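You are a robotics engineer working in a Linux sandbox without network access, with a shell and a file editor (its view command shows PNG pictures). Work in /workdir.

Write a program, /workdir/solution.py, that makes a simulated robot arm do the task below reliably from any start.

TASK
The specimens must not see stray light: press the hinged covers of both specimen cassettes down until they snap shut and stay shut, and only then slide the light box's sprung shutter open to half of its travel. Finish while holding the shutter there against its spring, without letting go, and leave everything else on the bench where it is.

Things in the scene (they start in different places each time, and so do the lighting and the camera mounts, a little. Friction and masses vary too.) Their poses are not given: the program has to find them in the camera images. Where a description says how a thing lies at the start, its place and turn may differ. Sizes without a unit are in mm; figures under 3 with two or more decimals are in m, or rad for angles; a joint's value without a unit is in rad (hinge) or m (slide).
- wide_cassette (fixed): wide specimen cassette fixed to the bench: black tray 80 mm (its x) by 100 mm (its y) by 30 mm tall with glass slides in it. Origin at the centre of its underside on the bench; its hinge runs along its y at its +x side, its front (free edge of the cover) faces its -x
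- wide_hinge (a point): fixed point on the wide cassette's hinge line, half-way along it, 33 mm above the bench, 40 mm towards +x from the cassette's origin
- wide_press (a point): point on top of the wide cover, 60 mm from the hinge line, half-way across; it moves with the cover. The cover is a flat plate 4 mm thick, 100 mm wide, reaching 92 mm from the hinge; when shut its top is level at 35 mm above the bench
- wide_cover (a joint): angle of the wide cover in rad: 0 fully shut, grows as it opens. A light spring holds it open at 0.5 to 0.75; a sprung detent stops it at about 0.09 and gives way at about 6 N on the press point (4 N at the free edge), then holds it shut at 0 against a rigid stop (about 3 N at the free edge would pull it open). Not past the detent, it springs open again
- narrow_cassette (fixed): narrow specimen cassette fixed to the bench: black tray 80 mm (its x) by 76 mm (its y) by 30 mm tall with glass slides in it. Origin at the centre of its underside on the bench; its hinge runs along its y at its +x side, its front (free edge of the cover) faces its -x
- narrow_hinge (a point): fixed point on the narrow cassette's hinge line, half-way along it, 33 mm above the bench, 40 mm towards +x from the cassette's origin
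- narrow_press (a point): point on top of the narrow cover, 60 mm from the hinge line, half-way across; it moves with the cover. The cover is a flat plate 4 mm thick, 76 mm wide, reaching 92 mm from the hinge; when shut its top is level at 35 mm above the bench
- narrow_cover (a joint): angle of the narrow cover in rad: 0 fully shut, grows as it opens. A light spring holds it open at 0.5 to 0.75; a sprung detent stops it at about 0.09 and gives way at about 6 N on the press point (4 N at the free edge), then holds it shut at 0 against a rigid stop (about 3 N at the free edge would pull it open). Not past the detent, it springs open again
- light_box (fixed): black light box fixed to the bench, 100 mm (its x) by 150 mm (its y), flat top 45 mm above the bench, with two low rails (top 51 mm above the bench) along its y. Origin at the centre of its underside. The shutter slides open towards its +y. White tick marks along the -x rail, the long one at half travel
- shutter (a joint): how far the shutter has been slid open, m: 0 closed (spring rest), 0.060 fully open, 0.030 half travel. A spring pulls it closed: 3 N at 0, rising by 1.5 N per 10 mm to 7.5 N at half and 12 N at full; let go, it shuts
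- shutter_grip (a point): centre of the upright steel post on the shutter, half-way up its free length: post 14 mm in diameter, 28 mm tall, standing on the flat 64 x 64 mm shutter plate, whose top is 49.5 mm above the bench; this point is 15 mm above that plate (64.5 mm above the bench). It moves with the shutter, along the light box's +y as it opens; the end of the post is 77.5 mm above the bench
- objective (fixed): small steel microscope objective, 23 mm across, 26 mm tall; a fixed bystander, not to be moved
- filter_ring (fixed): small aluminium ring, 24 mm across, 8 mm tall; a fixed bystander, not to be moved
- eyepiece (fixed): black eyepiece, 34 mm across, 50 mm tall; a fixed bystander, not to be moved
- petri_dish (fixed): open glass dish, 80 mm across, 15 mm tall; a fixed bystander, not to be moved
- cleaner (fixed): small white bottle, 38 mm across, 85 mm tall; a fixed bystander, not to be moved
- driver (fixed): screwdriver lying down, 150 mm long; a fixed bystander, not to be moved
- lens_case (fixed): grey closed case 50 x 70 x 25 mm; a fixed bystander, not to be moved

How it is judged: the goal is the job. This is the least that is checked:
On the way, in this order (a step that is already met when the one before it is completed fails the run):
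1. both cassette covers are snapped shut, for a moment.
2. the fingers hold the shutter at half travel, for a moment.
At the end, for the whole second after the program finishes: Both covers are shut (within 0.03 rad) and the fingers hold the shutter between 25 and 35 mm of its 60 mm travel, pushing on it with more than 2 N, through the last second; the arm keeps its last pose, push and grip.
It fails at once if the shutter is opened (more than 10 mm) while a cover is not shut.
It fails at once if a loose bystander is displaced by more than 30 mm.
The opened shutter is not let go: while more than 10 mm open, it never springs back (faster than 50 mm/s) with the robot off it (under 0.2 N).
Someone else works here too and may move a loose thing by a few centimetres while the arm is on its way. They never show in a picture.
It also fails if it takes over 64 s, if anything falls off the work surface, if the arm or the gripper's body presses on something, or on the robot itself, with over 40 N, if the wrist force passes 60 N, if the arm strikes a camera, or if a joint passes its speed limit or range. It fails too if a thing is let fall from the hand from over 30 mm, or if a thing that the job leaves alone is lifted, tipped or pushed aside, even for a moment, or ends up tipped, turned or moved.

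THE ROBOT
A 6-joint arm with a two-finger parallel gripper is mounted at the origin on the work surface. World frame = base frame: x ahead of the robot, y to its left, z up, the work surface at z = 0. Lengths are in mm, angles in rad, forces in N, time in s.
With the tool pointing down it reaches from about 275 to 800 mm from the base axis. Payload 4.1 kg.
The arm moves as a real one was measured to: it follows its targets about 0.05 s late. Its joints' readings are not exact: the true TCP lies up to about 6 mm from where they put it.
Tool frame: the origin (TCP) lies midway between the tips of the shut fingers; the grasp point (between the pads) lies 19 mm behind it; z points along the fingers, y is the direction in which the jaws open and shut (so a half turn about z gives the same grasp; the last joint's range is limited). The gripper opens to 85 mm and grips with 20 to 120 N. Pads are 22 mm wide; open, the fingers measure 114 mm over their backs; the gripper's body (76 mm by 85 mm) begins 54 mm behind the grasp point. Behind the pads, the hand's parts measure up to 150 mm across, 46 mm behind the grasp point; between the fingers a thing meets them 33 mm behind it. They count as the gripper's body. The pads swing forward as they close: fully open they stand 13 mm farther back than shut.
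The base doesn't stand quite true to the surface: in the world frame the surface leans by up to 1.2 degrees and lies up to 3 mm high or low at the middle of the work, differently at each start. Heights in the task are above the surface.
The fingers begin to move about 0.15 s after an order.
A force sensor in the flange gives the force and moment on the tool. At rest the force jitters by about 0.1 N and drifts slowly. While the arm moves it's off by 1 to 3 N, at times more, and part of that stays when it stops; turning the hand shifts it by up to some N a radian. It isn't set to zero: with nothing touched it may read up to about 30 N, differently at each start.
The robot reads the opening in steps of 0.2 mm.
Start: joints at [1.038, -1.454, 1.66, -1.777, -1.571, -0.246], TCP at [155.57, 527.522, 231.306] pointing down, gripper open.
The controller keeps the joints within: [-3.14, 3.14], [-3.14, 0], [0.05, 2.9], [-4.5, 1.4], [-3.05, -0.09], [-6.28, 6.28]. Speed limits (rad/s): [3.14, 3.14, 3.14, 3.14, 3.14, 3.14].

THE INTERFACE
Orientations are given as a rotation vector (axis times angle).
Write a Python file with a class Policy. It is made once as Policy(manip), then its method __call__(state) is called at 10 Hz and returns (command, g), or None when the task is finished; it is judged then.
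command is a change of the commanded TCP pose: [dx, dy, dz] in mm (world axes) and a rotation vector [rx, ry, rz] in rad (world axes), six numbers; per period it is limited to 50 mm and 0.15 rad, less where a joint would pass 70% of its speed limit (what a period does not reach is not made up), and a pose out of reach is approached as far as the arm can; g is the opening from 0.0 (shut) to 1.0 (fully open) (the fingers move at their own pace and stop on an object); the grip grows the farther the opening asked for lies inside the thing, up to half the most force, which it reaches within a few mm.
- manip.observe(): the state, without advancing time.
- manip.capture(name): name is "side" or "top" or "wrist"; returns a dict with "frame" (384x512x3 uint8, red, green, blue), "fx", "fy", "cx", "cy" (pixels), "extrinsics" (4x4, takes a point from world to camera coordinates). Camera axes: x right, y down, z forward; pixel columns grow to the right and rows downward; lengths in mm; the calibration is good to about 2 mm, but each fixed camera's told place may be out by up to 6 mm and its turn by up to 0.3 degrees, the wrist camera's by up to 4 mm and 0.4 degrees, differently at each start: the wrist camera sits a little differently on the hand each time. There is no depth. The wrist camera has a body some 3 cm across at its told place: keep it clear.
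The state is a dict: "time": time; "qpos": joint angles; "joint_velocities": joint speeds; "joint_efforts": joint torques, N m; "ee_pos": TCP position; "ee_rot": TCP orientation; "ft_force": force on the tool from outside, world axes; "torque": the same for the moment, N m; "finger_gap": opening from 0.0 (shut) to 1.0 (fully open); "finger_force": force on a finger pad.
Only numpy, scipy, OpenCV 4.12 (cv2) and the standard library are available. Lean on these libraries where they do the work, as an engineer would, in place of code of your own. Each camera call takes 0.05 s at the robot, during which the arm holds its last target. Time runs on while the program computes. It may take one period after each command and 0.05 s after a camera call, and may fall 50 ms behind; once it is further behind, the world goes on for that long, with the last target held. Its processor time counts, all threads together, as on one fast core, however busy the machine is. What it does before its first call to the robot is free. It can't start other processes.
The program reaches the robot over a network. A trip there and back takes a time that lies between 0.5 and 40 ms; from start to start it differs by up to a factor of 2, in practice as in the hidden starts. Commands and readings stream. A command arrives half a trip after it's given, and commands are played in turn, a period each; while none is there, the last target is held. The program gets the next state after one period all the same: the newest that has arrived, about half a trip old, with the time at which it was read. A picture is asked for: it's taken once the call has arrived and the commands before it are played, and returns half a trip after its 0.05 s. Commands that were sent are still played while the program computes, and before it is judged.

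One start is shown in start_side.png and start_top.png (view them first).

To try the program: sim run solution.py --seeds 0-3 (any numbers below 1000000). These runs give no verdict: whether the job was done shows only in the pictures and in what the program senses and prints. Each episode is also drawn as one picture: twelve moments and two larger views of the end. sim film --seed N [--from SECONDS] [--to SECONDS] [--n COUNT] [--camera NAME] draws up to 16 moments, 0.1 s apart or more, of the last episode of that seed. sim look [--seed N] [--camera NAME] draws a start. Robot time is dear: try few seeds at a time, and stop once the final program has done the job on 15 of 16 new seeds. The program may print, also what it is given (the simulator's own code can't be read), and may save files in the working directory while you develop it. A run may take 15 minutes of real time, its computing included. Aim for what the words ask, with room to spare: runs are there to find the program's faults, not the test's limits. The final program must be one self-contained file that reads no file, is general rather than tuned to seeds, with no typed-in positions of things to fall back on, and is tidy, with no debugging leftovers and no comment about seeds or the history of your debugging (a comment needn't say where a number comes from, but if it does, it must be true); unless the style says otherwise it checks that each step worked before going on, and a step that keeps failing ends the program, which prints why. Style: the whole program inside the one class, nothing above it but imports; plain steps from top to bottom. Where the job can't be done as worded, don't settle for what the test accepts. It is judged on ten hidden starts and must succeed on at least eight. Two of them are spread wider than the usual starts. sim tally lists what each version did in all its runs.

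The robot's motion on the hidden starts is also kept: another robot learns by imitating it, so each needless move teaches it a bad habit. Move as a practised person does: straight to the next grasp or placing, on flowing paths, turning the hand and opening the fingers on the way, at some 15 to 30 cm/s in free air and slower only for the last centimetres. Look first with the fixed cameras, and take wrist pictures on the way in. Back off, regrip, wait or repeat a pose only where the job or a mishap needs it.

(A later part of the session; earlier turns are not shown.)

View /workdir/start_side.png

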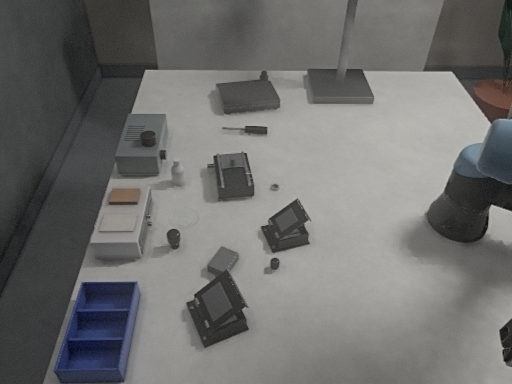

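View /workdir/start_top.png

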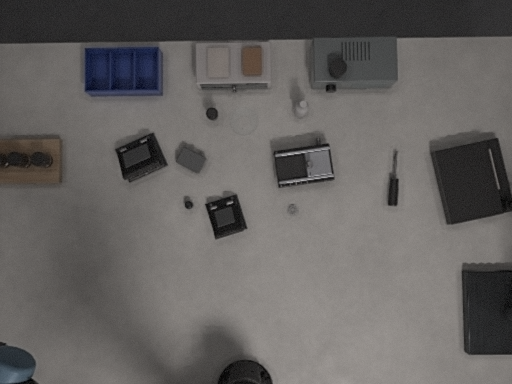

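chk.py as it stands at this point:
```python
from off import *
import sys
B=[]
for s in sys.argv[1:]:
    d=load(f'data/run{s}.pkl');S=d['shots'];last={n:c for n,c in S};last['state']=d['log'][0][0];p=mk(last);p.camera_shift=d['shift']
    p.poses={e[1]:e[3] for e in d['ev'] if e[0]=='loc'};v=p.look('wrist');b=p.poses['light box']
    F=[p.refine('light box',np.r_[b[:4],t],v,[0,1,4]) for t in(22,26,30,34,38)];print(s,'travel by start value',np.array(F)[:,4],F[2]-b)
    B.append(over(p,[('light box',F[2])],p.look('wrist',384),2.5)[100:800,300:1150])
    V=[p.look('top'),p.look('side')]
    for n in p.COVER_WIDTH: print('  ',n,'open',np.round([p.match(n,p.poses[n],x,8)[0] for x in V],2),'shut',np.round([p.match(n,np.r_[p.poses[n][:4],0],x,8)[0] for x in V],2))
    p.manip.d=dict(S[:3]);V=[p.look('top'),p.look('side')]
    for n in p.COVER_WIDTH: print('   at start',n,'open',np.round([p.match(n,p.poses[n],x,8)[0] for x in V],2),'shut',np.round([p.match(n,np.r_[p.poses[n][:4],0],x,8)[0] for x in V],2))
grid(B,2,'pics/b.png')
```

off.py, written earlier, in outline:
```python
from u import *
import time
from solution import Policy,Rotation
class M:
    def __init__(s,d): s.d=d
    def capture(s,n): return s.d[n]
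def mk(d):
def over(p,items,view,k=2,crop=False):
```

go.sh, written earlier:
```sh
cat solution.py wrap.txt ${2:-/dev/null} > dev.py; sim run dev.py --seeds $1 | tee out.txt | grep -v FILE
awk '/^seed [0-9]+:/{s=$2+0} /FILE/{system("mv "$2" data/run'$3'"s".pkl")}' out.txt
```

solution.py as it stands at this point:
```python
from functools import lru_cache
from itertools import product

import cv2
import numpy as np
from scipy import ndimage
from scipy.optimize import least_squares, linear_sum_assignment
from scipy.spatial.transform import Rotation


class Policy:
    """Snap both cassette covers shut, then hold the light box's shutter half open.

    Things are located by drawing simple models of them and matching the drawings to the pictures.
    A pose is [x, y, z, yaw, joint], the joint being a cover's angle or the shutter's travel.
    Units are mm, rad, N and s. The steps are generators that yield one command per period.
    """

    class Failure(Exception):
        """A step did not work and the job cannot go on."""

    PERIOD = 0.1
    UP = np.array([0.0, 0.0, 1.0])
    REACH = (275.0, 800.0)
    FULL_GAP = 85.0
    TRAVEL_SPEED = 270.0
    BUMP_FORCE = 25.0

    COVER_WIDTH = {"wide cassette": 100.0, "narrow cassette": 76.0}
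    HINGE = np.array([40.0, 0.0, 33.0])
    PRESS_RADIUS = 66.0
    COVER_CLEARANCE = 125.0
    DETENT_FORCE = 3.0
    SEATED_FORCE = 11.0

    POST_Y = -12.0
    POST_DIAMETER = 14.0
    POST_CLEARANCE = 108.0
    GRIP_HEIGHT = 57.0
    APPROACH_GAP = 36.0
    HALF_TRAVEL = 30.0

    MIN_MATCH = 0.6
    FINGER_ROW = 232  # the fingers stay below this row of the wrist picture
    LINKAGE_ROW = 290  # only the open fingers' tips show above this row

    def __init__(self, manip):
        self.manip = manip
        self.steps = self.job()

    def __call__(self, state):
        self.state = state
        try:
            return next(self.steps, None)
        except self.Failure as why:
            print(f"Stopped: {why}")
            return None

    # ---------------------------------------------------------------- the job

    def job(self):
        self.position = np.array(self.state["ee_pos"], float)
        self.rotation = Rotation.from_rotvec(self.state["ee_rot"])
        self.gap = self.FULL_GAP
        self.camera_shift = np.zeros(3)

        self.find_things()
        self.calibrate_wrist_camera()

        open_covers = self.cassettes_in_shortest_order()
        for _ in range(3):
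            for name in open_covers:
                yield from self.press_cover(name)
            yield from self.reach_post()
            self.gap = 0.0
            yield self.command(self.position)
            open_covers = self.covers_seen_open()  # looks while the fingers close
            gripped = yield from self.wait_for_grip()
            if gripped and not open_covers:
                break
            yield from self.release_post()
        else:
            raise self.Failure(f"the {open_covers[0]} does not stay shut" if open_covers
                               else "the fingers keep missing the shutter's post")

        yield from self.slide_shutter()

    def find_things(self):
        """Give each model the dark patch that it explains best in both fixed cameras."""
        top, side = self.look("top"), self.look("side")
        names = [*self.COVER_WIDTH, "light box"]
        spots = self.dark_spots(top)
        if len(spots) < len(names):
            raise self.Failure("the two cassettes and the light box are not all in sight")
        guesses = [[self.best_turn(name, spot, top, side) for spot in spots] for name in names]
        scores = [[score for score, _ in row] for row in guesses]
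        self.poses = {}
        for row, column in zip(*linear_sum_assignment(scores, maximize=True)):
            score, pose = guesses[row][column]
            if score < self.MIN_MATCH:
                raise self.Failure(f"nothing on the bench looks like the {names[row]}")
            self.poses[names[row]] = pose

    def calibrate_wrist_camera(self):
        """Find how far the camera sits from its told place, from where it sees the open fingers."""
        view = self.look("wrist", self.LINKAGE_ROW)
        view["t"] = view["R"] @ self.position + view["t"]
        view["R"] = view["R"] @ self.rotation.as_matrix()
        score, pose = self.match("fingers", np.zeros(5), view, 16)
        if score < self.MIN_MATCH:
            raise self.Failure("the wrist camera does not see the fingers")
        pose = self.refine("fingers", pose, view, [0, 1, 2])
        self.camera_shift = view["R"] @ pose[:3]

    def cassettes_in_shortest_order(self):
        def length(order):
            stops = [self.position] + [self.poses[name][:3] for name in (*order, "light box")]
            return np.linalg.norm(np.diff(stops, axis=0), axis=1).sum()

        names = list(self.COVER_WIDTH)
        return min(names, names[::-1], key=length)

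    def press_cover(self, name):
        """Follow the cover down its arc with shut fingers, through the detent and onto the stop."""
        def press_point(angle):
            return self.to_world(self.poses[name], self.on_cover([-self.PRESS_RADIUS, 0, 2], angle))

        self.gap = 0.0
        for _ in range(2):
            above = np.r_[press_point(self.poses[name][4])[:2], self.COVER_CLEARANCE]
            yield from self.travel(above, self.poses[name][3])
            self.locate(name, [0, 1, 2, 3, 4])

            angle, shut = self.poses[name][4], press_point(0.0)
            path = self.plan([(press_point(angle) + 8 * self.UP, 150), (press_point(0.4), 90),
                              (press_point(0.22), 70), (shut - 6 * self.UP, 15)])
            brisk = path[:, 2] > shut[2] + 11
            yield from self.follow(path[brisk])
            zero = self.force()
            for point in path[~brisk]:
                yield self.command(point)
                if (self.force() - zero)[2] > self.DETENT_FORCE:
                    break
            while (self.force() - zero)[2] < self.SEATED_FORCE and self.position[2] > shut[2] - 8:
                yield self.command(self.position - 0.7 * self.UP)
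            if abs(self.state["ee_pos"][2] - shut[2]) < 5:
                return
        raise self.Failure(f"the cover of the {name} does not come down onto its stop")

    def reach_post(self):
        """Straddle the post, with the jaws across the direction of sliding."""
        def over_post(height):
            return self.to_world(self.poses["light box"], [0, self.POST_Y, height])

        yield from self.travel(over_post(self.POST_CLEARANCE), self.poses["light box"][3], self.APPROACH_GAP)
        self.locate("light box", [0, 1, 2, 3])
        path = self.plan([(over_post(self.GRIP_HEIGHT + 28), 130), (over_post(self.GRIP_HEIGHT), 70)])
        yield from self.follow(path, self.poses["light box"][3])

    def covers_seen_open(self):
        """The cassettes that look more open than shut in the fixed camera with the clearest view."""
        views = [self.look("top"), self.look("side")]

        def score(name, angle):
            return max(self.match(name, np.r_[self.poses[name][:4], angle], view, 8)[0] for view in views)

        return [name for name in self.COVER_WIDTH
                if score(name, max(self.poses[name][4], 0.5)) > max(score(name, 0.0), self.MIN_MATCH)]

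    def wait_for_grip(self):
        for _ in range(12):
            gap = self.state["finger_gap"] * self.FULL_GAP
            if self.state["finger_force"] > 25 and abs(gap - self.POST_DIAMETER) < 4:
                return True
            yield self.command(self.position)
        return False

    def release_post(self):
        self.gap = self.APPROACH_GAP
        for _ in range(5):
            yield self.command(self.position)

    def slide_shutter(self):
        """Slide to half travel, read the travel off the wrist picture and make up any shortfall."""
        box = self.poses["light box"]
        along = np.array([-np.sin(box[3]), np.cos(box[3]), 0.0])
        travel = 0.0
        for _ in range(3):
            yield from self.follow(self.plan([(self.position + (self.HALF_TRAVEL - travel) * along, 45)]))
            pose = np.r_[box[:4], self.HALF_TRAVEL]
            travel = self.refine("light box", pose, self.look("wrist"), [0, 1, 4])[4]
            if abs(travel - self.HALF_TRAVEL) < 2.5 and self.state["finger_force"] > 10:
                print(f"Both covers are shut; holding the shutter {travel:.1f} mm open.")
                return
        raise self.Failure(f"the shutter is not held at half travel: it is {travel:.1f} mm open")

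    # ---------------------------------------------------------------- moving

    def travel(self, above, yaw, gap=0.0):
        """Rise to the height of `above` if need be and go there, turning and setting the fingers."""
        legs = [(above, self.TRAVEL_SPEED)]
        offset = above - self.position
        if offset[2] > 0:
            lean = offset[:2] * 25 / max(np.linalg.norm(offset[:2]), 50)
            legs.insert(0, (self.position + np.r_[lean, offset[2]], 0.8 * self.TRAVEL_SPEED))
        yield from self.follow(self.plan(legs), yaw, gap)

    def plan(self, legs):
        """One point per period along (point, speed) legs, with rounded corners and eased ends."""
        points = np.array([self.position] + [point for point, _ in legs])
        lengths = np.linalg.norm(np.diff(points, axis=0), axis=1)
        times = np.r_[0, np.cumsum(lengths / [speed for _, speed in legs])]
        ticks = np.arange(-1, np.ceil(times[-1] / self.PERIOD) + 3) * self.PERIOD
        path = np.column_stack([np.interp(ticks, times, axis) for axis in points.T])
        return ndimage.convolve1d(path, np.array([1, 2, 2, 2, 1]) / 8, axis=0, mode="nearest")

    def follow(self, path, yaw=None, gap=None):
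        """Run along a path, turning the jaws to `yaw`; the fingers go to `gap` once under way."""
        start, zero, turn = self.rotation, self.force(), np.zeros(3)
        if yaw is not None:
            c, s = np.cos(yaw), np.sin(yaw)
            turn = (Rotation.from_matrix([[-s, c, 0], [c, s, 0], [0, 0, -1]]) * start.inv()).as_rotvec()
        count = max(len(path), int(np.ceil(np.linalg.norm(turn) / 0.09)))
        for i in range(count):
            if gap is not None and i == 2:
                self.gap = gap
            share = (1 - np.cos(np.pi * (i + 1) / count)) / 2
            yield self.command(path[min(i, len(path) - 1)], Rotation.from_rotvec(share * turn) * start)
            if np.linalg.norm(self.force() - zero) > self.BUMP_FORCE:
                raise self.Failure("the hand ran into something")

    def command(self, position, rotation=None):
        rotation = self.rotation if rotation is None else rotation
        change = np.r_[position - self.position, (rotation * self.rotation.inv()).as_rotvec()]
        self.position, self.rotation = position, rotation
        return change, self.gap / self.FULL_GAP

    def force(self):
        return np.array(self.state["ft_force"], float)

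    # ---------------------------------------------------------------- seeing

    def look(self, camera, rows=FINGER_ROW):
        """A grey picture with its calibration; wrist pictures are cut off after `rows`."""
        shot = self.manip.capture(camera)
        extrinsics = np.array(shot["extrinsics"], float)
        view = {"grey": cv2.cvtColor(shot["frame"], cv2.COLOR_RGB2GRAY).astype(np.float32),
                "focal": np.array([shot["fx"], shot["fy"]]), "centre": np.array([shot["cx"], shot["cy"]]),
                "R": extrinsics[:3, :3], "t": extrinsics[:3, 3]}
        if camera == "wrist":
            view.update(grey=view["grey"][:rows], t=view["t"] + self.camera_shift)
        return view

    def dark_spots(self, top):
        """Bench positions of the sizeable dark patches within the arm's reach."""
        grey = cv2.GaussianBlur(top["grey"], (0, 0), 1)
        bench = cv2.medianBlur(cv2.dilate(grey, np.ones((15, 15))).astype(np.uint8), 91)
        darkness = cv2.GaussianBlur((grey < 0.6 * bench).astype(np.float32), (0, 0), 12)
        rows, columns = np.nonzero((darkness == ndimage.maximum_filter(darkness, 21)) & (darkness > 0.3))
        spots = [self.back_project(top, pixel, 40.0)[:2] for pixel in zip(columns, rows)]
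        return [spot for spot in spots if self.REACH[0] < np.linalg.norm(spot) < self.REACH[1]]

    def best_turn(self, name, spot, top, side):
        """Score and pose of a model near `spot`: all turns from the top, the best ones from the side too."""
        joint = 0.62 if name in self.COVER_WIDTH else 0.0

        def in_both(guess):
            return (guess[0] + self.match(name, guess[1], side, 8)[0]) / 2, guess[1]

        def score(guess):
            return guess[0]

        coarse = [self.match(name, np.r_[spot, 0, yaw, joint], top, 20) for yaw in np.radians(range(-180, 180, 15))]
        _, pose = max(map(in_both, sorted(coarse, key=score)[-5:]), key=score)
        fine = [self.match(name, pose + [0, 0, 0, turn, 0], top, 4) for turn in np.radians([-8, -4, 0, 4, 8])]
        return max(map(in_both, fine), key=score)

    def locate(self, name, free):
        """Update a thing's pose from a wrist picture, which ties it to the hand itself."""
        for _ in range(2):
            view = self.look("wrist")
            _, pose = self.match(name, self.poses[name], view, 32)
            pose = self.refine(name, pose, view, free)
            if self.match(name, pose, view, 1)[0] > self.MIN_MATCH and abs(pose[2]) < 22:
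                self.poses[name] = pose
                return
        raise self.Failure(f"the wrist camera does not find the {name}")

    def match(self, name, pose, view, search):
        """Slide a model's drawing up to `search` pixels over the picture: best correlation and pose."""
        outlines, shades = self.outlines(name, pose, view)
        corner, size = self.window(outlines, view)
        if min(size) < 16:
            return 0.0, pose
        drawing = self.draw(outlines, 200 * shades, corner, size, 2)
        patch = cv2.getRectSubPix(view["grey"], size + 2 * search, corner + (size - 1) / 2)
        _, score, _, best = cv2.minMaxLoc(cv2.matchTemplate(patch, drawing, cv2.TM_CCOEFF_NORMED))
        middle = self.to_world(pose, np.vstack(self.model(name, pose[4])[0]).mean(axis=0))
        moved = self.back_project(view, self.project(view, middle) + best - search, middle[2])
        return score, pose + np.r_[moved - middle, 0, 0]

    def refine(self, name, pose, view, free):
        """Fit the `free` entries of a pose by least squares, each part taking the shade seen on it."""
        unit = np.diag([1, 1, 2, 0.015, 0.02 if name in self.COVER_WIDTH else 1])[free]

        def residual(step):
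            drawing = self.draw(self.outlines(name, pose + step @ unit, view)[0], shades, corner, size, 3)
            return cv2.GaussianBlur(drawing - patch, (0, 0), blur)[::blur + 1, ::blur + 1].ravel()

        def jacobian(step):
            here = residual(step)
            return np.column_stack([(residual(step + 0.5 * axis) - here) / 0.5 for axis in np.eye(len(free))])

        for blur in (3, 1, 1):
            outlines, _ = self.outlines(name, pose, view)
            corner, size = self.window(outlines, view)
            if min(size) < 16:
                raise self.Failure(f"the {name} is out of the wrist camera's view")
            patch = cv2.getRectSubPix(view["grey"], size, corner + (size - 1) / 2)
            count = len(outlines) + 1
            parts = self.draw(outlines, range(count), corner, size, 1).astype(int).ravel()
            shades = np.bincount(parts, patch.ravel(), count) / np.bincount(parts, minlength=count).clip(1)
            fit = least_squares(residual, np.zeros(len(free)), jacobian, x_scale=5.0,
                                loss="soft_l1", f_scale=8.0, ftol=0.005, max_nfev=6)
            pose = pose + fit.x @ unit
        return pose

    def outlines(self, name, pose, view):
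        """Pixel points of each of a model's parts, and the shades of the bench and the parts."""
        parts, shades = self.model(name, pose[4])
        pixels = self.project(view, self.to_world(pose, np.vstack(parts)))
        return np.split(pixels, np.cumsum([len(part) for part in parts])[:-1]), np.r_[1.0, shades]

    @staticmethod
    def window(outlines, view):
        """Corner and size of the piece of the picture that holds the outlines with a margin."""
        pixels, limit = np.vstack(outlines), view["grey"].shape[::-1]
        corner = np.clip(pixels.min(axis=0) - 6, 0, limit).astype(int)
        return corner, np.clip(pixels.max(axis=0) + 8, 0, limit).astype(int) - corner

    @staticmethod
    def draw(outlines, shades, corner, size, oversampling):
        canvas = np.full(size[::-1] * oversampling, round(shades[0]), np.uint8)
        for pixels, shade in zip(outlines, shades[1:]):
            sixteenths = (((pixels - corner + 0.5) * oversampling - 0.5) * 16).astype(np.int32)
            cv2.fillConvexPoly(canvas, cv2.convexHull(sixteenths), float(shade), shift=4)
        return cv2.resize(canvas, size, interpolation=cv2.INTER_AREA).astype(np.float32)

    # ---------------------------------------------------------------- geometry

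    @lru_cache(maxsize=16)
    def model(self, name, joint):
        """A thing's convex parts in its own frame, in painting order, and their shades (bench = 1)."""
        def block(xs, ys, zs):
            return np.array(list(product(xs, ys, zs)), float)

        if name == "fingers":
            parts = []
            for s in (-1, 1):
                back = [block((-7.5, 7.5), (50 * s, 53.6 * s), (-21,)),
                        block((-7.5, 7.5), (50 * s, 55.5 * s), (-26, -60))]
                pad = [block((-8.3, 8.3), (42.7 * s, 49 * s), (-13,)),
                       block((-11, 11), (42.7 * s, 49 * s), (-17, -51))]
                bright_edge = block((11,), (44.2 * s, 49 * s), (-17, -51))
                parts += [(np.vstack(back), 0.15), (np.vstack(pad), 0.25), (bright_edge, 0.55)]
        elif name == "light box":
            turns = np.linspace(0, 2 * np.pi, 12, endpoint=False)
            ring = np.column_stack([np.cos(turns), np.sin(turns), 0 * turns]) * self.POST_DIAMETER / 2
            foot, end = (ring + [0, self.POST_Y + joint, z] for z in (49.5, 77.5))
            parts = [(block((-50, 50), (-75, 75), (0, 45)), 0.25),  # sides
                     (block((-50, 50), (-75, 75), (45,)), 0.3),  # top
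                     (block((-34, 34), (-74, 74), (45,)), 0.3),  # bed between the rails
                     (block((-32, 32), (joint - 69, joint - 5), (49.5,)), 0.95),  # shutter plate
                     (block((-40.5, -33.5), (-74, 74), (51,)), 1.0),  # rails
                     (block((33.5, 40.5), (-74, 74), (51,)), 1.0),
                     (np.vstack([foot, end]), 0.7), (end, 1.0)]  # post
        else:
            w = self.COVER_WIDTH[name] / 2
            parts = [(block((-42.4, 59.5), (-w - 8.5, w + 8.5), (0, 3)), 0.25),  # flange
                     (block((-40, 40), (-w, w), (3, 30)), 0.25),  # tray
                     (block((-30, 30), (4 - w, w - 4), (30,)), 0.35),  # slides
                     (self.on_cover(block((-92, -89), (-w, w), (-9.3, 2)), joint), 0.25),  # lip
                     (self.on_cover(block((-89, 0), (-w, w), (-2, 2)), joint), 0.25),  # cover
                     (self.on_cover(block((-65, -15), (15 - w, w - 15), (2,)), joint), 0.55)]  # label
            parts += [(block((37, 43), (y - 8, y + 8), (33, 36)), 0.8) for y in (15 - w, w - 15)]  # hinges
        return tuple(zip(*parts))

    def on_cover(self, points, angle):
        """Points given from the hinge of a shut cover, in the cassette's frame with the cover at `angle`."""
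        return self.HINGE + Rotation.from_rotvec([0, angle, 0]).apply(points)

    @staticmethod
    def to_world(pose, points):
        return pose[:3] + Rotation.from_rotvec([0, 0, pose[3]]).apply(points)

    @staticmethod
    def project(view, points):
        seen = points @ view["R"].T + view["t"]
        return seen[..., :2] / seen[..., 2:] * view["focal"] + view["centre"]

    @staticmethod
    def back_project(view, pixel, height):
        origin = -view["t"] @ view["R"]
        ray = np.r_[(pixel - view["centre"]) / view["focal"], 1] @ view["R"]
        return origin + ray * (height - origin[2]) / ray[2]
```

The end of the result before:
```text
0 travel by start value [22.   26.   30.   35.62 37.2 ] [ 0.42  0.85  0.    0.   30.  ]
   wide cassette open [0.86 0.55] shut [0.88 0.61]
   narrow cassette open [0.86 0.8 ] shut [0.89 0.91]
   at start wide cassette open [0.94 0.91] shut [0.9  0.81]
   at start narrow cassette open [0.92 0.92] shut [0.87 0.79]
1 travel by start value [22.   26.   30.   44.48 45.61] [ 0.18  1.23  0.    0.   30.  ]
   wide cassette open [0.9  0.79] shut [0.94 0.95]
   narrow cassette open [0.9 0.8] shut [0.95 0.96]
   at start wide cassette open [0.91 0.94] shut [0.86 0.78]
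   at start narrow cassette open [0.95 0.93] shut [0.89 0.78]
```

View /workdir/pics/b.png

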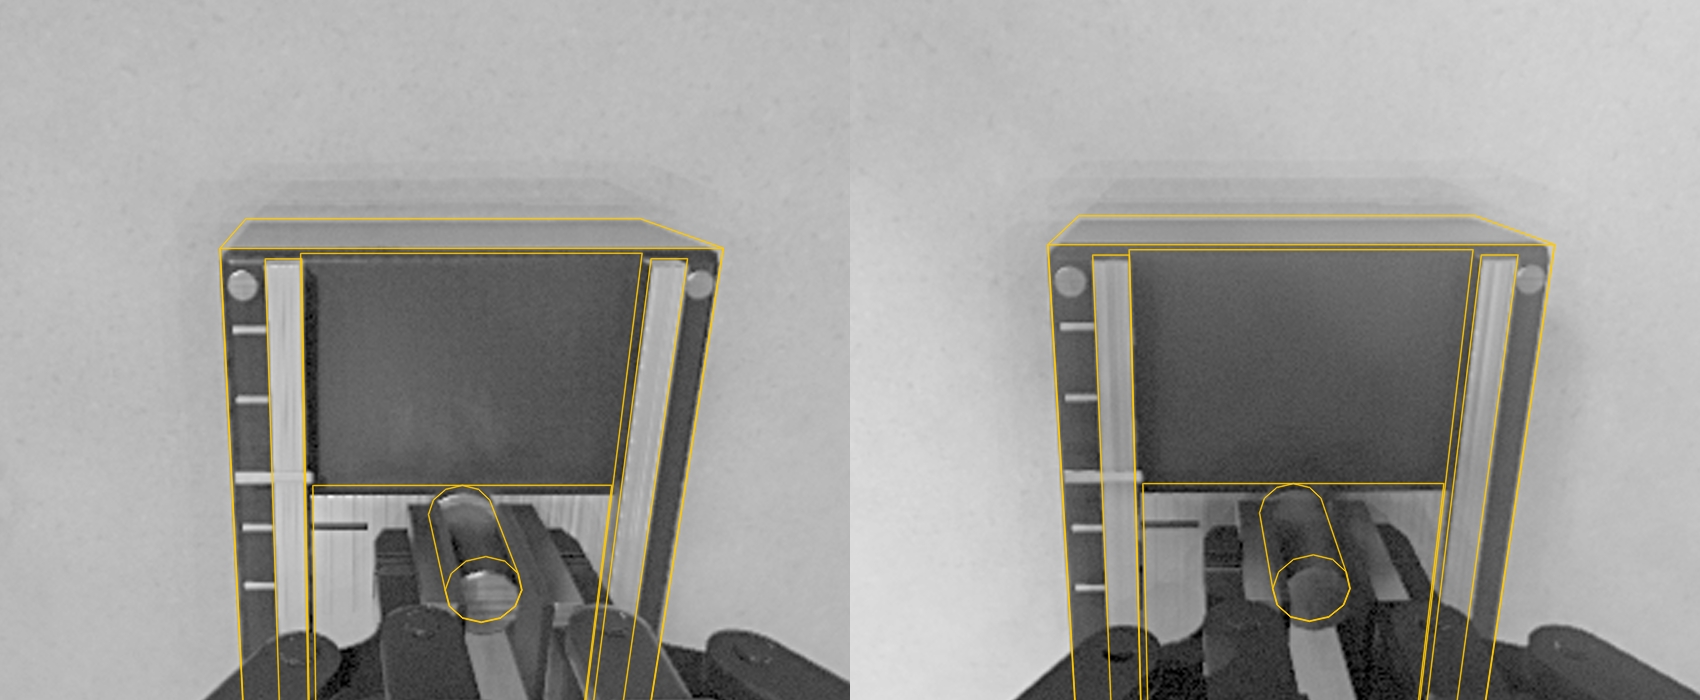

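```bash
cd /workdir; python3 - <<'E'
s=open('solution.py').read()
a=s.index("    def slide_shutter");b=s.index("    # ---------------------------------------------------------------- moving")
s=s[:a]+'''    def slide_shutter(self):
        """Slide to half travel, check it by sight and by the spring's pull, and make up any shortfall."""
        yaw = self.poses["light box"][3]
        along = np.array([-np.sin(yaw), np.cos(yaw), 0.0])
        stroke = self.HALF_TRAVEL + self.ARM_GIVE
        for _ in range(3):
            yield from self.follow(self.plan([(self.position + stroke * along, 45)]))
            pull = (self.free_force - self.force()) @ along
            if pull < 3 or self.state["finger_force"] < 10:
                raise self.Failure("the fingers lost the shutter's post")
            travel = self.shutter_travel()
            if abs(travel - self.HALF_TRAVEL) < 2.5:
                print(f"Both covers are shut; holding the shutter {travel:.1f} mm open against {pull:.1f} N.")
                return
            stroke = np.clip(self.HALF_TRAVEL - travel, -5, 5)
        raise self.Failure(f"the shutter does not come to half travel: it is {travel:.1f} mm open")

'''+s[b:]
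s=s.replace('''    def match(self''','''    def shutter_travel(self):
        """Find the bright plate's leading edge along the strip that shows between the -x rail and the fingers."""
        view = self.look("wrist", None)
        travels = np.arange(12, 50, 0.25)
        strip = np.array(list(product(np.arange(-30, -24), self.PLATE_EDGE + travels, [self.PLATE_TOP])))
        pixels = self.project(view, self.to_world(self.poses["light box"], strip))
        profile = ndimage.map_coordinates(view["grey"], pixels.T[::-1], order=1).reshape(-1, len(travels)).mean(axis=0)
        profile = ndimage.grey_closing(profile, 13)  # wipes out the thin dark pointer on the plate
        slope = ndimage.gaussian_filter1d(np.log(profile + 5), 4, order=1, mode="nearest")
        if slope.min() > -0.015:
            raise self.Failure("the shutter's edge is not to be seen near half travel")
        return travels[slope.argmin()]

    def match(self''')
s=s.replace('''    HALF_TRAVEL = 30.0
''','''    HALF_TRAVEL = 30.0
    ARM_GIVE = 1.2  # how far the arm and fingers yield to the spring at half travel
''').replace('''    POST_Y = -12.0
''','''    PLATE_TOP = 49.5
    PLATE_EDGE = -5.0  # this and POST_Y: along the light box's y, with the shutter closed
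    POST_Y = -12.0
''')
s=s.replace("for z in (49.5, 77.5))","for z in (self.PLATE_TOP, 77.5))\n            edge = self.PLATE_EDGE + joint").replace("(joint - 69, joint - 5), (49.5,)","(edge - 64, edge), (self.PLATE_TOP,)")
s=s.replace('''        yield from self.follow(path, self.poses["light box"][3])
''','''        yield from self.follow(path, self.poses["light box"][3])
        self.free_force = self.force()
''')
a=s.index("            while (self.force() - zero)[2] < self.SEATED");b=s.index('        raise self.Failure(f"the cover of')
s=s[:a]+'''            while self.position[2] > shut[2] - 10:
                push, height = (self.force() - zero)[2], self.state["ee_pos"][2] - shut[2]
                # Resistance well above the stop may still be the detent, so it takes more to count.
                if push > (self.SEATED_FORCE if height < 3.5 else 1.6 * self.SEATED_FORCE):
                    return
                yield self.command(self.position - 0.7 * self.UP)
'''+s[b:]
s=s.replace("> max(score(name, 0.0), self.MIN_MATCH)]","> max(score(name, 0.0) + 0.02, 0.8)]").replace("angle], view, 8)","angle], view, 10)").replace("side, 8)","side, 10)").replace("view, 32)","view, 45)").replace("(275.0, 800.0)","(250.0, 810.0)")
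s=s.replace("0.02 if name in self.COVER_WIDTH else 1]","0.02]")
open('solution.py','w').write(s)
s=open('chk.py').read()
a=s.index("    F=[p.ref");b=s.index("    V=[")
s=s[:a]+'''    t=p.shutter_travel();print(s,'travel',t)
    B.append(over(p,[('light box',np.r_[b[:4],t])],p.look('wrist',384),1.7)[170:570,300:750])
'''+s[b:]
open('chk.py','w').write(s.replace("grid(B,2","grid(B,4"))
E
python3 chk.py 0 1 | grep travel && bash go.sh 2-5 && python3 chk.py 2 3 4 5
```

View /workdir/pics/b.png

```text
0 travel 28.75
1 travel 29.0
seed 2: ran (16.64 s, 0.52 s of it while the program computed)
  peaks (forces smoothed over 0.04 s; joint_speed as a share of its limit): {'wrist_N': 29.64, 'joint_speed': 0.19}
  printed:
    3.1 wide cassette [606.34 260.05   6.68  -0.09   0.63] change [-4.37 -4.27  6.68 -0.02  0.01]
       stop - seen -0.6
    8.3 narrow cassette [ 468.09 -321.8    -4.87   -0.61    0.58] change [-5.62 -4.8  -4.87  0.05 -0.04]
       stop - seen 2.0
    12.7 light box [442.82  29.7   -2.49  -0.53   0.  ] change [-2.66 -3.28 -2.49 -0.    0.  ]
       open: []
       grip force [-9.69 -1.56 11.07] gap 12.1
    Both covers are shut; holding the shutter 29.8 mm open against 8.7 N.
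       end force [-17.24  -8.63  23.55] moved [-0.   30.7   0.31] pad 62
seed 3: ran (16.62 s, 0.57 s of it while the program computed)
  peaks (forces smoothed over 0.04 s; joint_speed as a share of its limit): {'wrist_N': 23.03, 'joint_speed': 0.25}
  printed:
    2.9 narrow cassette [535.26 296.79   8.21   0.1    0.65] change [-0.93  1.68  8.21 -0.04  0.03]
       stop - seen -7.4
    7.9 wide cassette [503.14 -79.38   0.68  -0.36   0.59] change [-0.8  -0.94  0.68  0.04 -0.03]
       stop - seen -3.1
    12.6 light box [ 596.02 -377.68   -4.05   -0.41    0.  ] change [-1.65 -1.12 -4.05 -0.02  0.  ]
       open: []
       grip force [-8.78  1.16  4.9 ] gap 12.1
    Both covers are shut; holding the shutter 29.5 mm open against 8.1 N.
       end force [-9.71 -8.2   6.67] moved [-0.03 29.76  0.25] pad 61
seed 4: ran (15.3 s, 0.73 s of it while the program computed)
  peaks (forces smoothed over 0.04 s; joint_speed as a share of its limit): {'wrist_N': 21.91, 'joint_speed': 0.25}
  printed:
    3.1 wide cassette [532.99 246.91  -1.44   0.14   0.63] change [ 5.16 -7.12 -1.44  0.02  0.01]
       stop - seen 5.8
    7.5 narrow cassette [ 632.42 -153.98    2.32   -0.02    0.65] change [ 4.06 -8.64  2.32 -0.02  0.03]
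       stop - seen 2.5
    11.3 light box [529.4   68.36   2.    -0.23   0.  ] change [ 1.92 -8.79  2.   -0.04  0.  ]
       open: []
       grip force [-0.44 -0.21  2.32] gap 12.1
    Both covers are shut; holding the shutter 28.8 mm open against 7.9 N.
       end force [-0.57 -7.87  1.56] moved [ 0.03 30.16 -0.14] pad 61
seed 5: ran (16.29 s, 0.65 s of it while the program computed)
  peaks (forces smoothed over 0.04 s; joint_speed as a share of its limit): {'wrist_N': 21.47, 'joint_speed': 0.24}
  printed:
    4.4 wide cassette [ 518.47 -243.36   -5.58   -0.34    0.66] change [ 1.33 -3.91 -5.58 -0.    0.04]
       stop - seen 3.1
    8.8 narrow cassette [452.85  96.22  -0.33   0.11   0.62] change [ 2.35 -2.38 -0.33 -0.03  0.  ]
       stop - seen 3.4
    12.3 light box [475.06 316.9    3.99  -0.01   0.  ] change [ 2.29 -3.61  3.99 -0.01  0.  ]
       open: []
       grip force [-3.72 -0.97  4.29] gap 12.1
    Both covers are shut; holding the shutter 29.8 mm open against 8.7 N.
       end force [-11.77  -8.41  16.58] moved [-0.14 30.63  0.38] pad 62
seed 2 drawn, picture: /workdir/pics/film_15_2.png
seed 3 drawn, picture: /workdir/pics/film_15_3.png
seed 4 drawn, picture: /workdir/pics/film_15_4.png
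seed 5 drawn, picture: /workdir/pics/film_15_5.png
4 run
2 travel 29.75
   wide cassette open [0.81 0.73] shut [0.86 0.93]
   narrow cassette open [0.89 0.53] shut [0.92 0.59]
   at start wide cassette open [0.88 0.91] shut [0.75 0.76]
   at start narrow cassette open [0.93 0.82] shut [0.84 0.71]
3 travel 29.5
   wide cassette open [0.8  0.74] shut [0.87 0.88]
   narrow cassette open [0.73 0.72] shut [0.82 0.92]
   at start wide cassette open [0.89 0.92] shut [0.84 0.79]
   at start narrow cassette open [0.81 0.9 ] shut [0.72 0.77]
4 travel 28.75
   wide cassette open [0.85 0.66] shut [0.93 0.91]
   narrow cassette open [0.87 0.65] shut [0.91 0.78]
   at start wide cassette open [0.91 0.77] shut [0.82 0.77]
   at start narrow cassette open [0.9  0.95] shut [0.84 0.77]
5 travel 29.75
   wide cassette open [0.84 0.7 ] shut [0.88 0.89]
   narrow cassette open [0.79 0.46] shut [0.81 0.52]
   at start wide cassette open [0.93 0.86] shut [0.85 0.8 ]
   at start narrow cassette open [0.87 0.9 ] shut [0.77 0.73]
```

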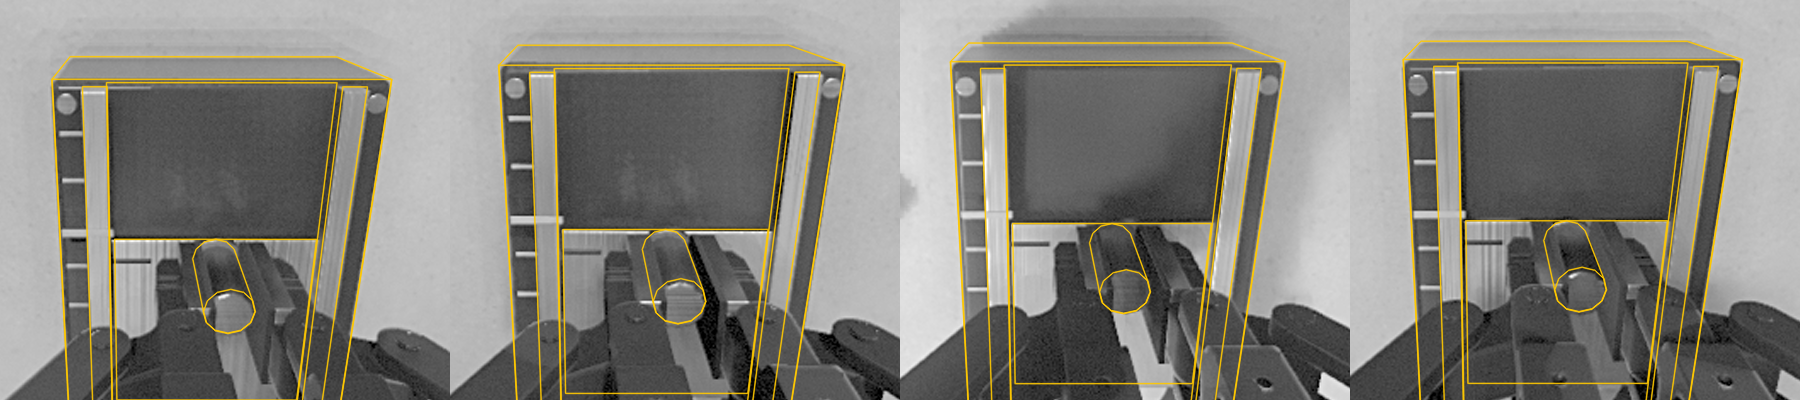

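```bash
cd /workdir; cat > cf.py <<'E'
from off import *
import sys
def items(seeds):
  for s in seeds:
    d=load(f'data/run{s}.pkl');S=d['shots'];stop={e[1]:e[2] for e in d['ev'] if e[0]=='stop'}
    p=mk(dict(S[:3],state=d['log'][0][0]));p.calibrate_wrist_camera()
    for e in d['ev']:
        if e[0]=='loc' and e[1] in stop:
            p.manip.d['wrist']=S[e[4]][1];p.poses={e[1]:e[2].copy()};yield s,p,e[1],stop[e[1]]-35
if __name__=='__main__':
    B=[];E=[]
    for s,p,n,z in items(sys.argv[1:]):
        t=time.process_time();p.locate(n,[0,1,2,3,4]);t=time.process_time()-t;q=p.poses[n];E.append(z-q[2]);print(s,n,q,'err %.1f'%(z-q[2]),'score %.2f t %.2f'%(p.match(n,q,p.look('wrist'),1)[0],t),p.camera_shift)
        B.append(over(p,[(n,q)],p.look('wrist',384),2.8,(480,520)))
    print(np.mean(E),np.std(E));grid(B,4,'pics/b.png')
E
OPENBLAS_NUM_THREADS=1 python3 cf.py 0 1 2 3 4 5
```

View /workdir/pics/b.png

```text
0 narrow cassette [499.52 164.81   8.72  -0.73   0.62] err -1.7 score 0.88 t 0.05 [ 2.03  1.86 -0.85]
0 wide cassette [ 582.5  -302.76    2.67   -0.7     0.53] err -0.5 score 0.87 t 0.06 [ 2.03  1.86 -0.85]
1 narrow cassette [506.96 208.31   0.7   -0.45   0.56] err 1.9 score 0.88 t 0.04 [-1.92  1.38 -1.58]
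1 wide cassette [568.99 -82.21   1.73  -0.19   0.63] err 0.1 score 0.85 t 0.05 [-1.92  1.38 -1.58]
2 wide cassette [606.34 260.05   6.68  -0.09   0.63] err -0.6 score 0.92 t 0.05 [ 1.03  2.82 -0.57]
2 narrow cassette [ 468.09 -321.8    -4.87   -0.61    0.58] err 2.0 score 0.92 t 0.05 [ 1.03  2.82 -0.57]
3 narrow cassette [535.26 296.79   8.21   0.1    0.65] err -7.4 score 0.84 t 0.04 [ 0.72  0.08 -2.98]
3 wide cassette [503.14 -79.38   0.68  -0.36   0.59] err -3.1 score 0.89 t 0.04 [ 0.72  0.08 -2.98]
4 wide cassette [532.99 246.91  -1.44   0.14   0.63] err 5.8 score 0.86 t 0.04 [ 0.87 -2.36  2.2 ]
4 narrow cassette [ 632.42 -153.98    2.32   -0.02    0.65] err 2.5 score 0.86 t 0.05 [ 0.87 -2.36  2.2 ]
5 wide cassette [ 518.47 -243.36   -5.58   -0.34    0.66] err 3.1 score 0.90 t 0.06 [ 1.6  -2.88 -0.47]
5 narrow cassette [452.85  96.22  -0.33   0.11   0.62] err 3.4 score 0.93 t 0.04 [ 1.6  -2.88 -0.47]
0.4572371341295936 3.340424799558535
```

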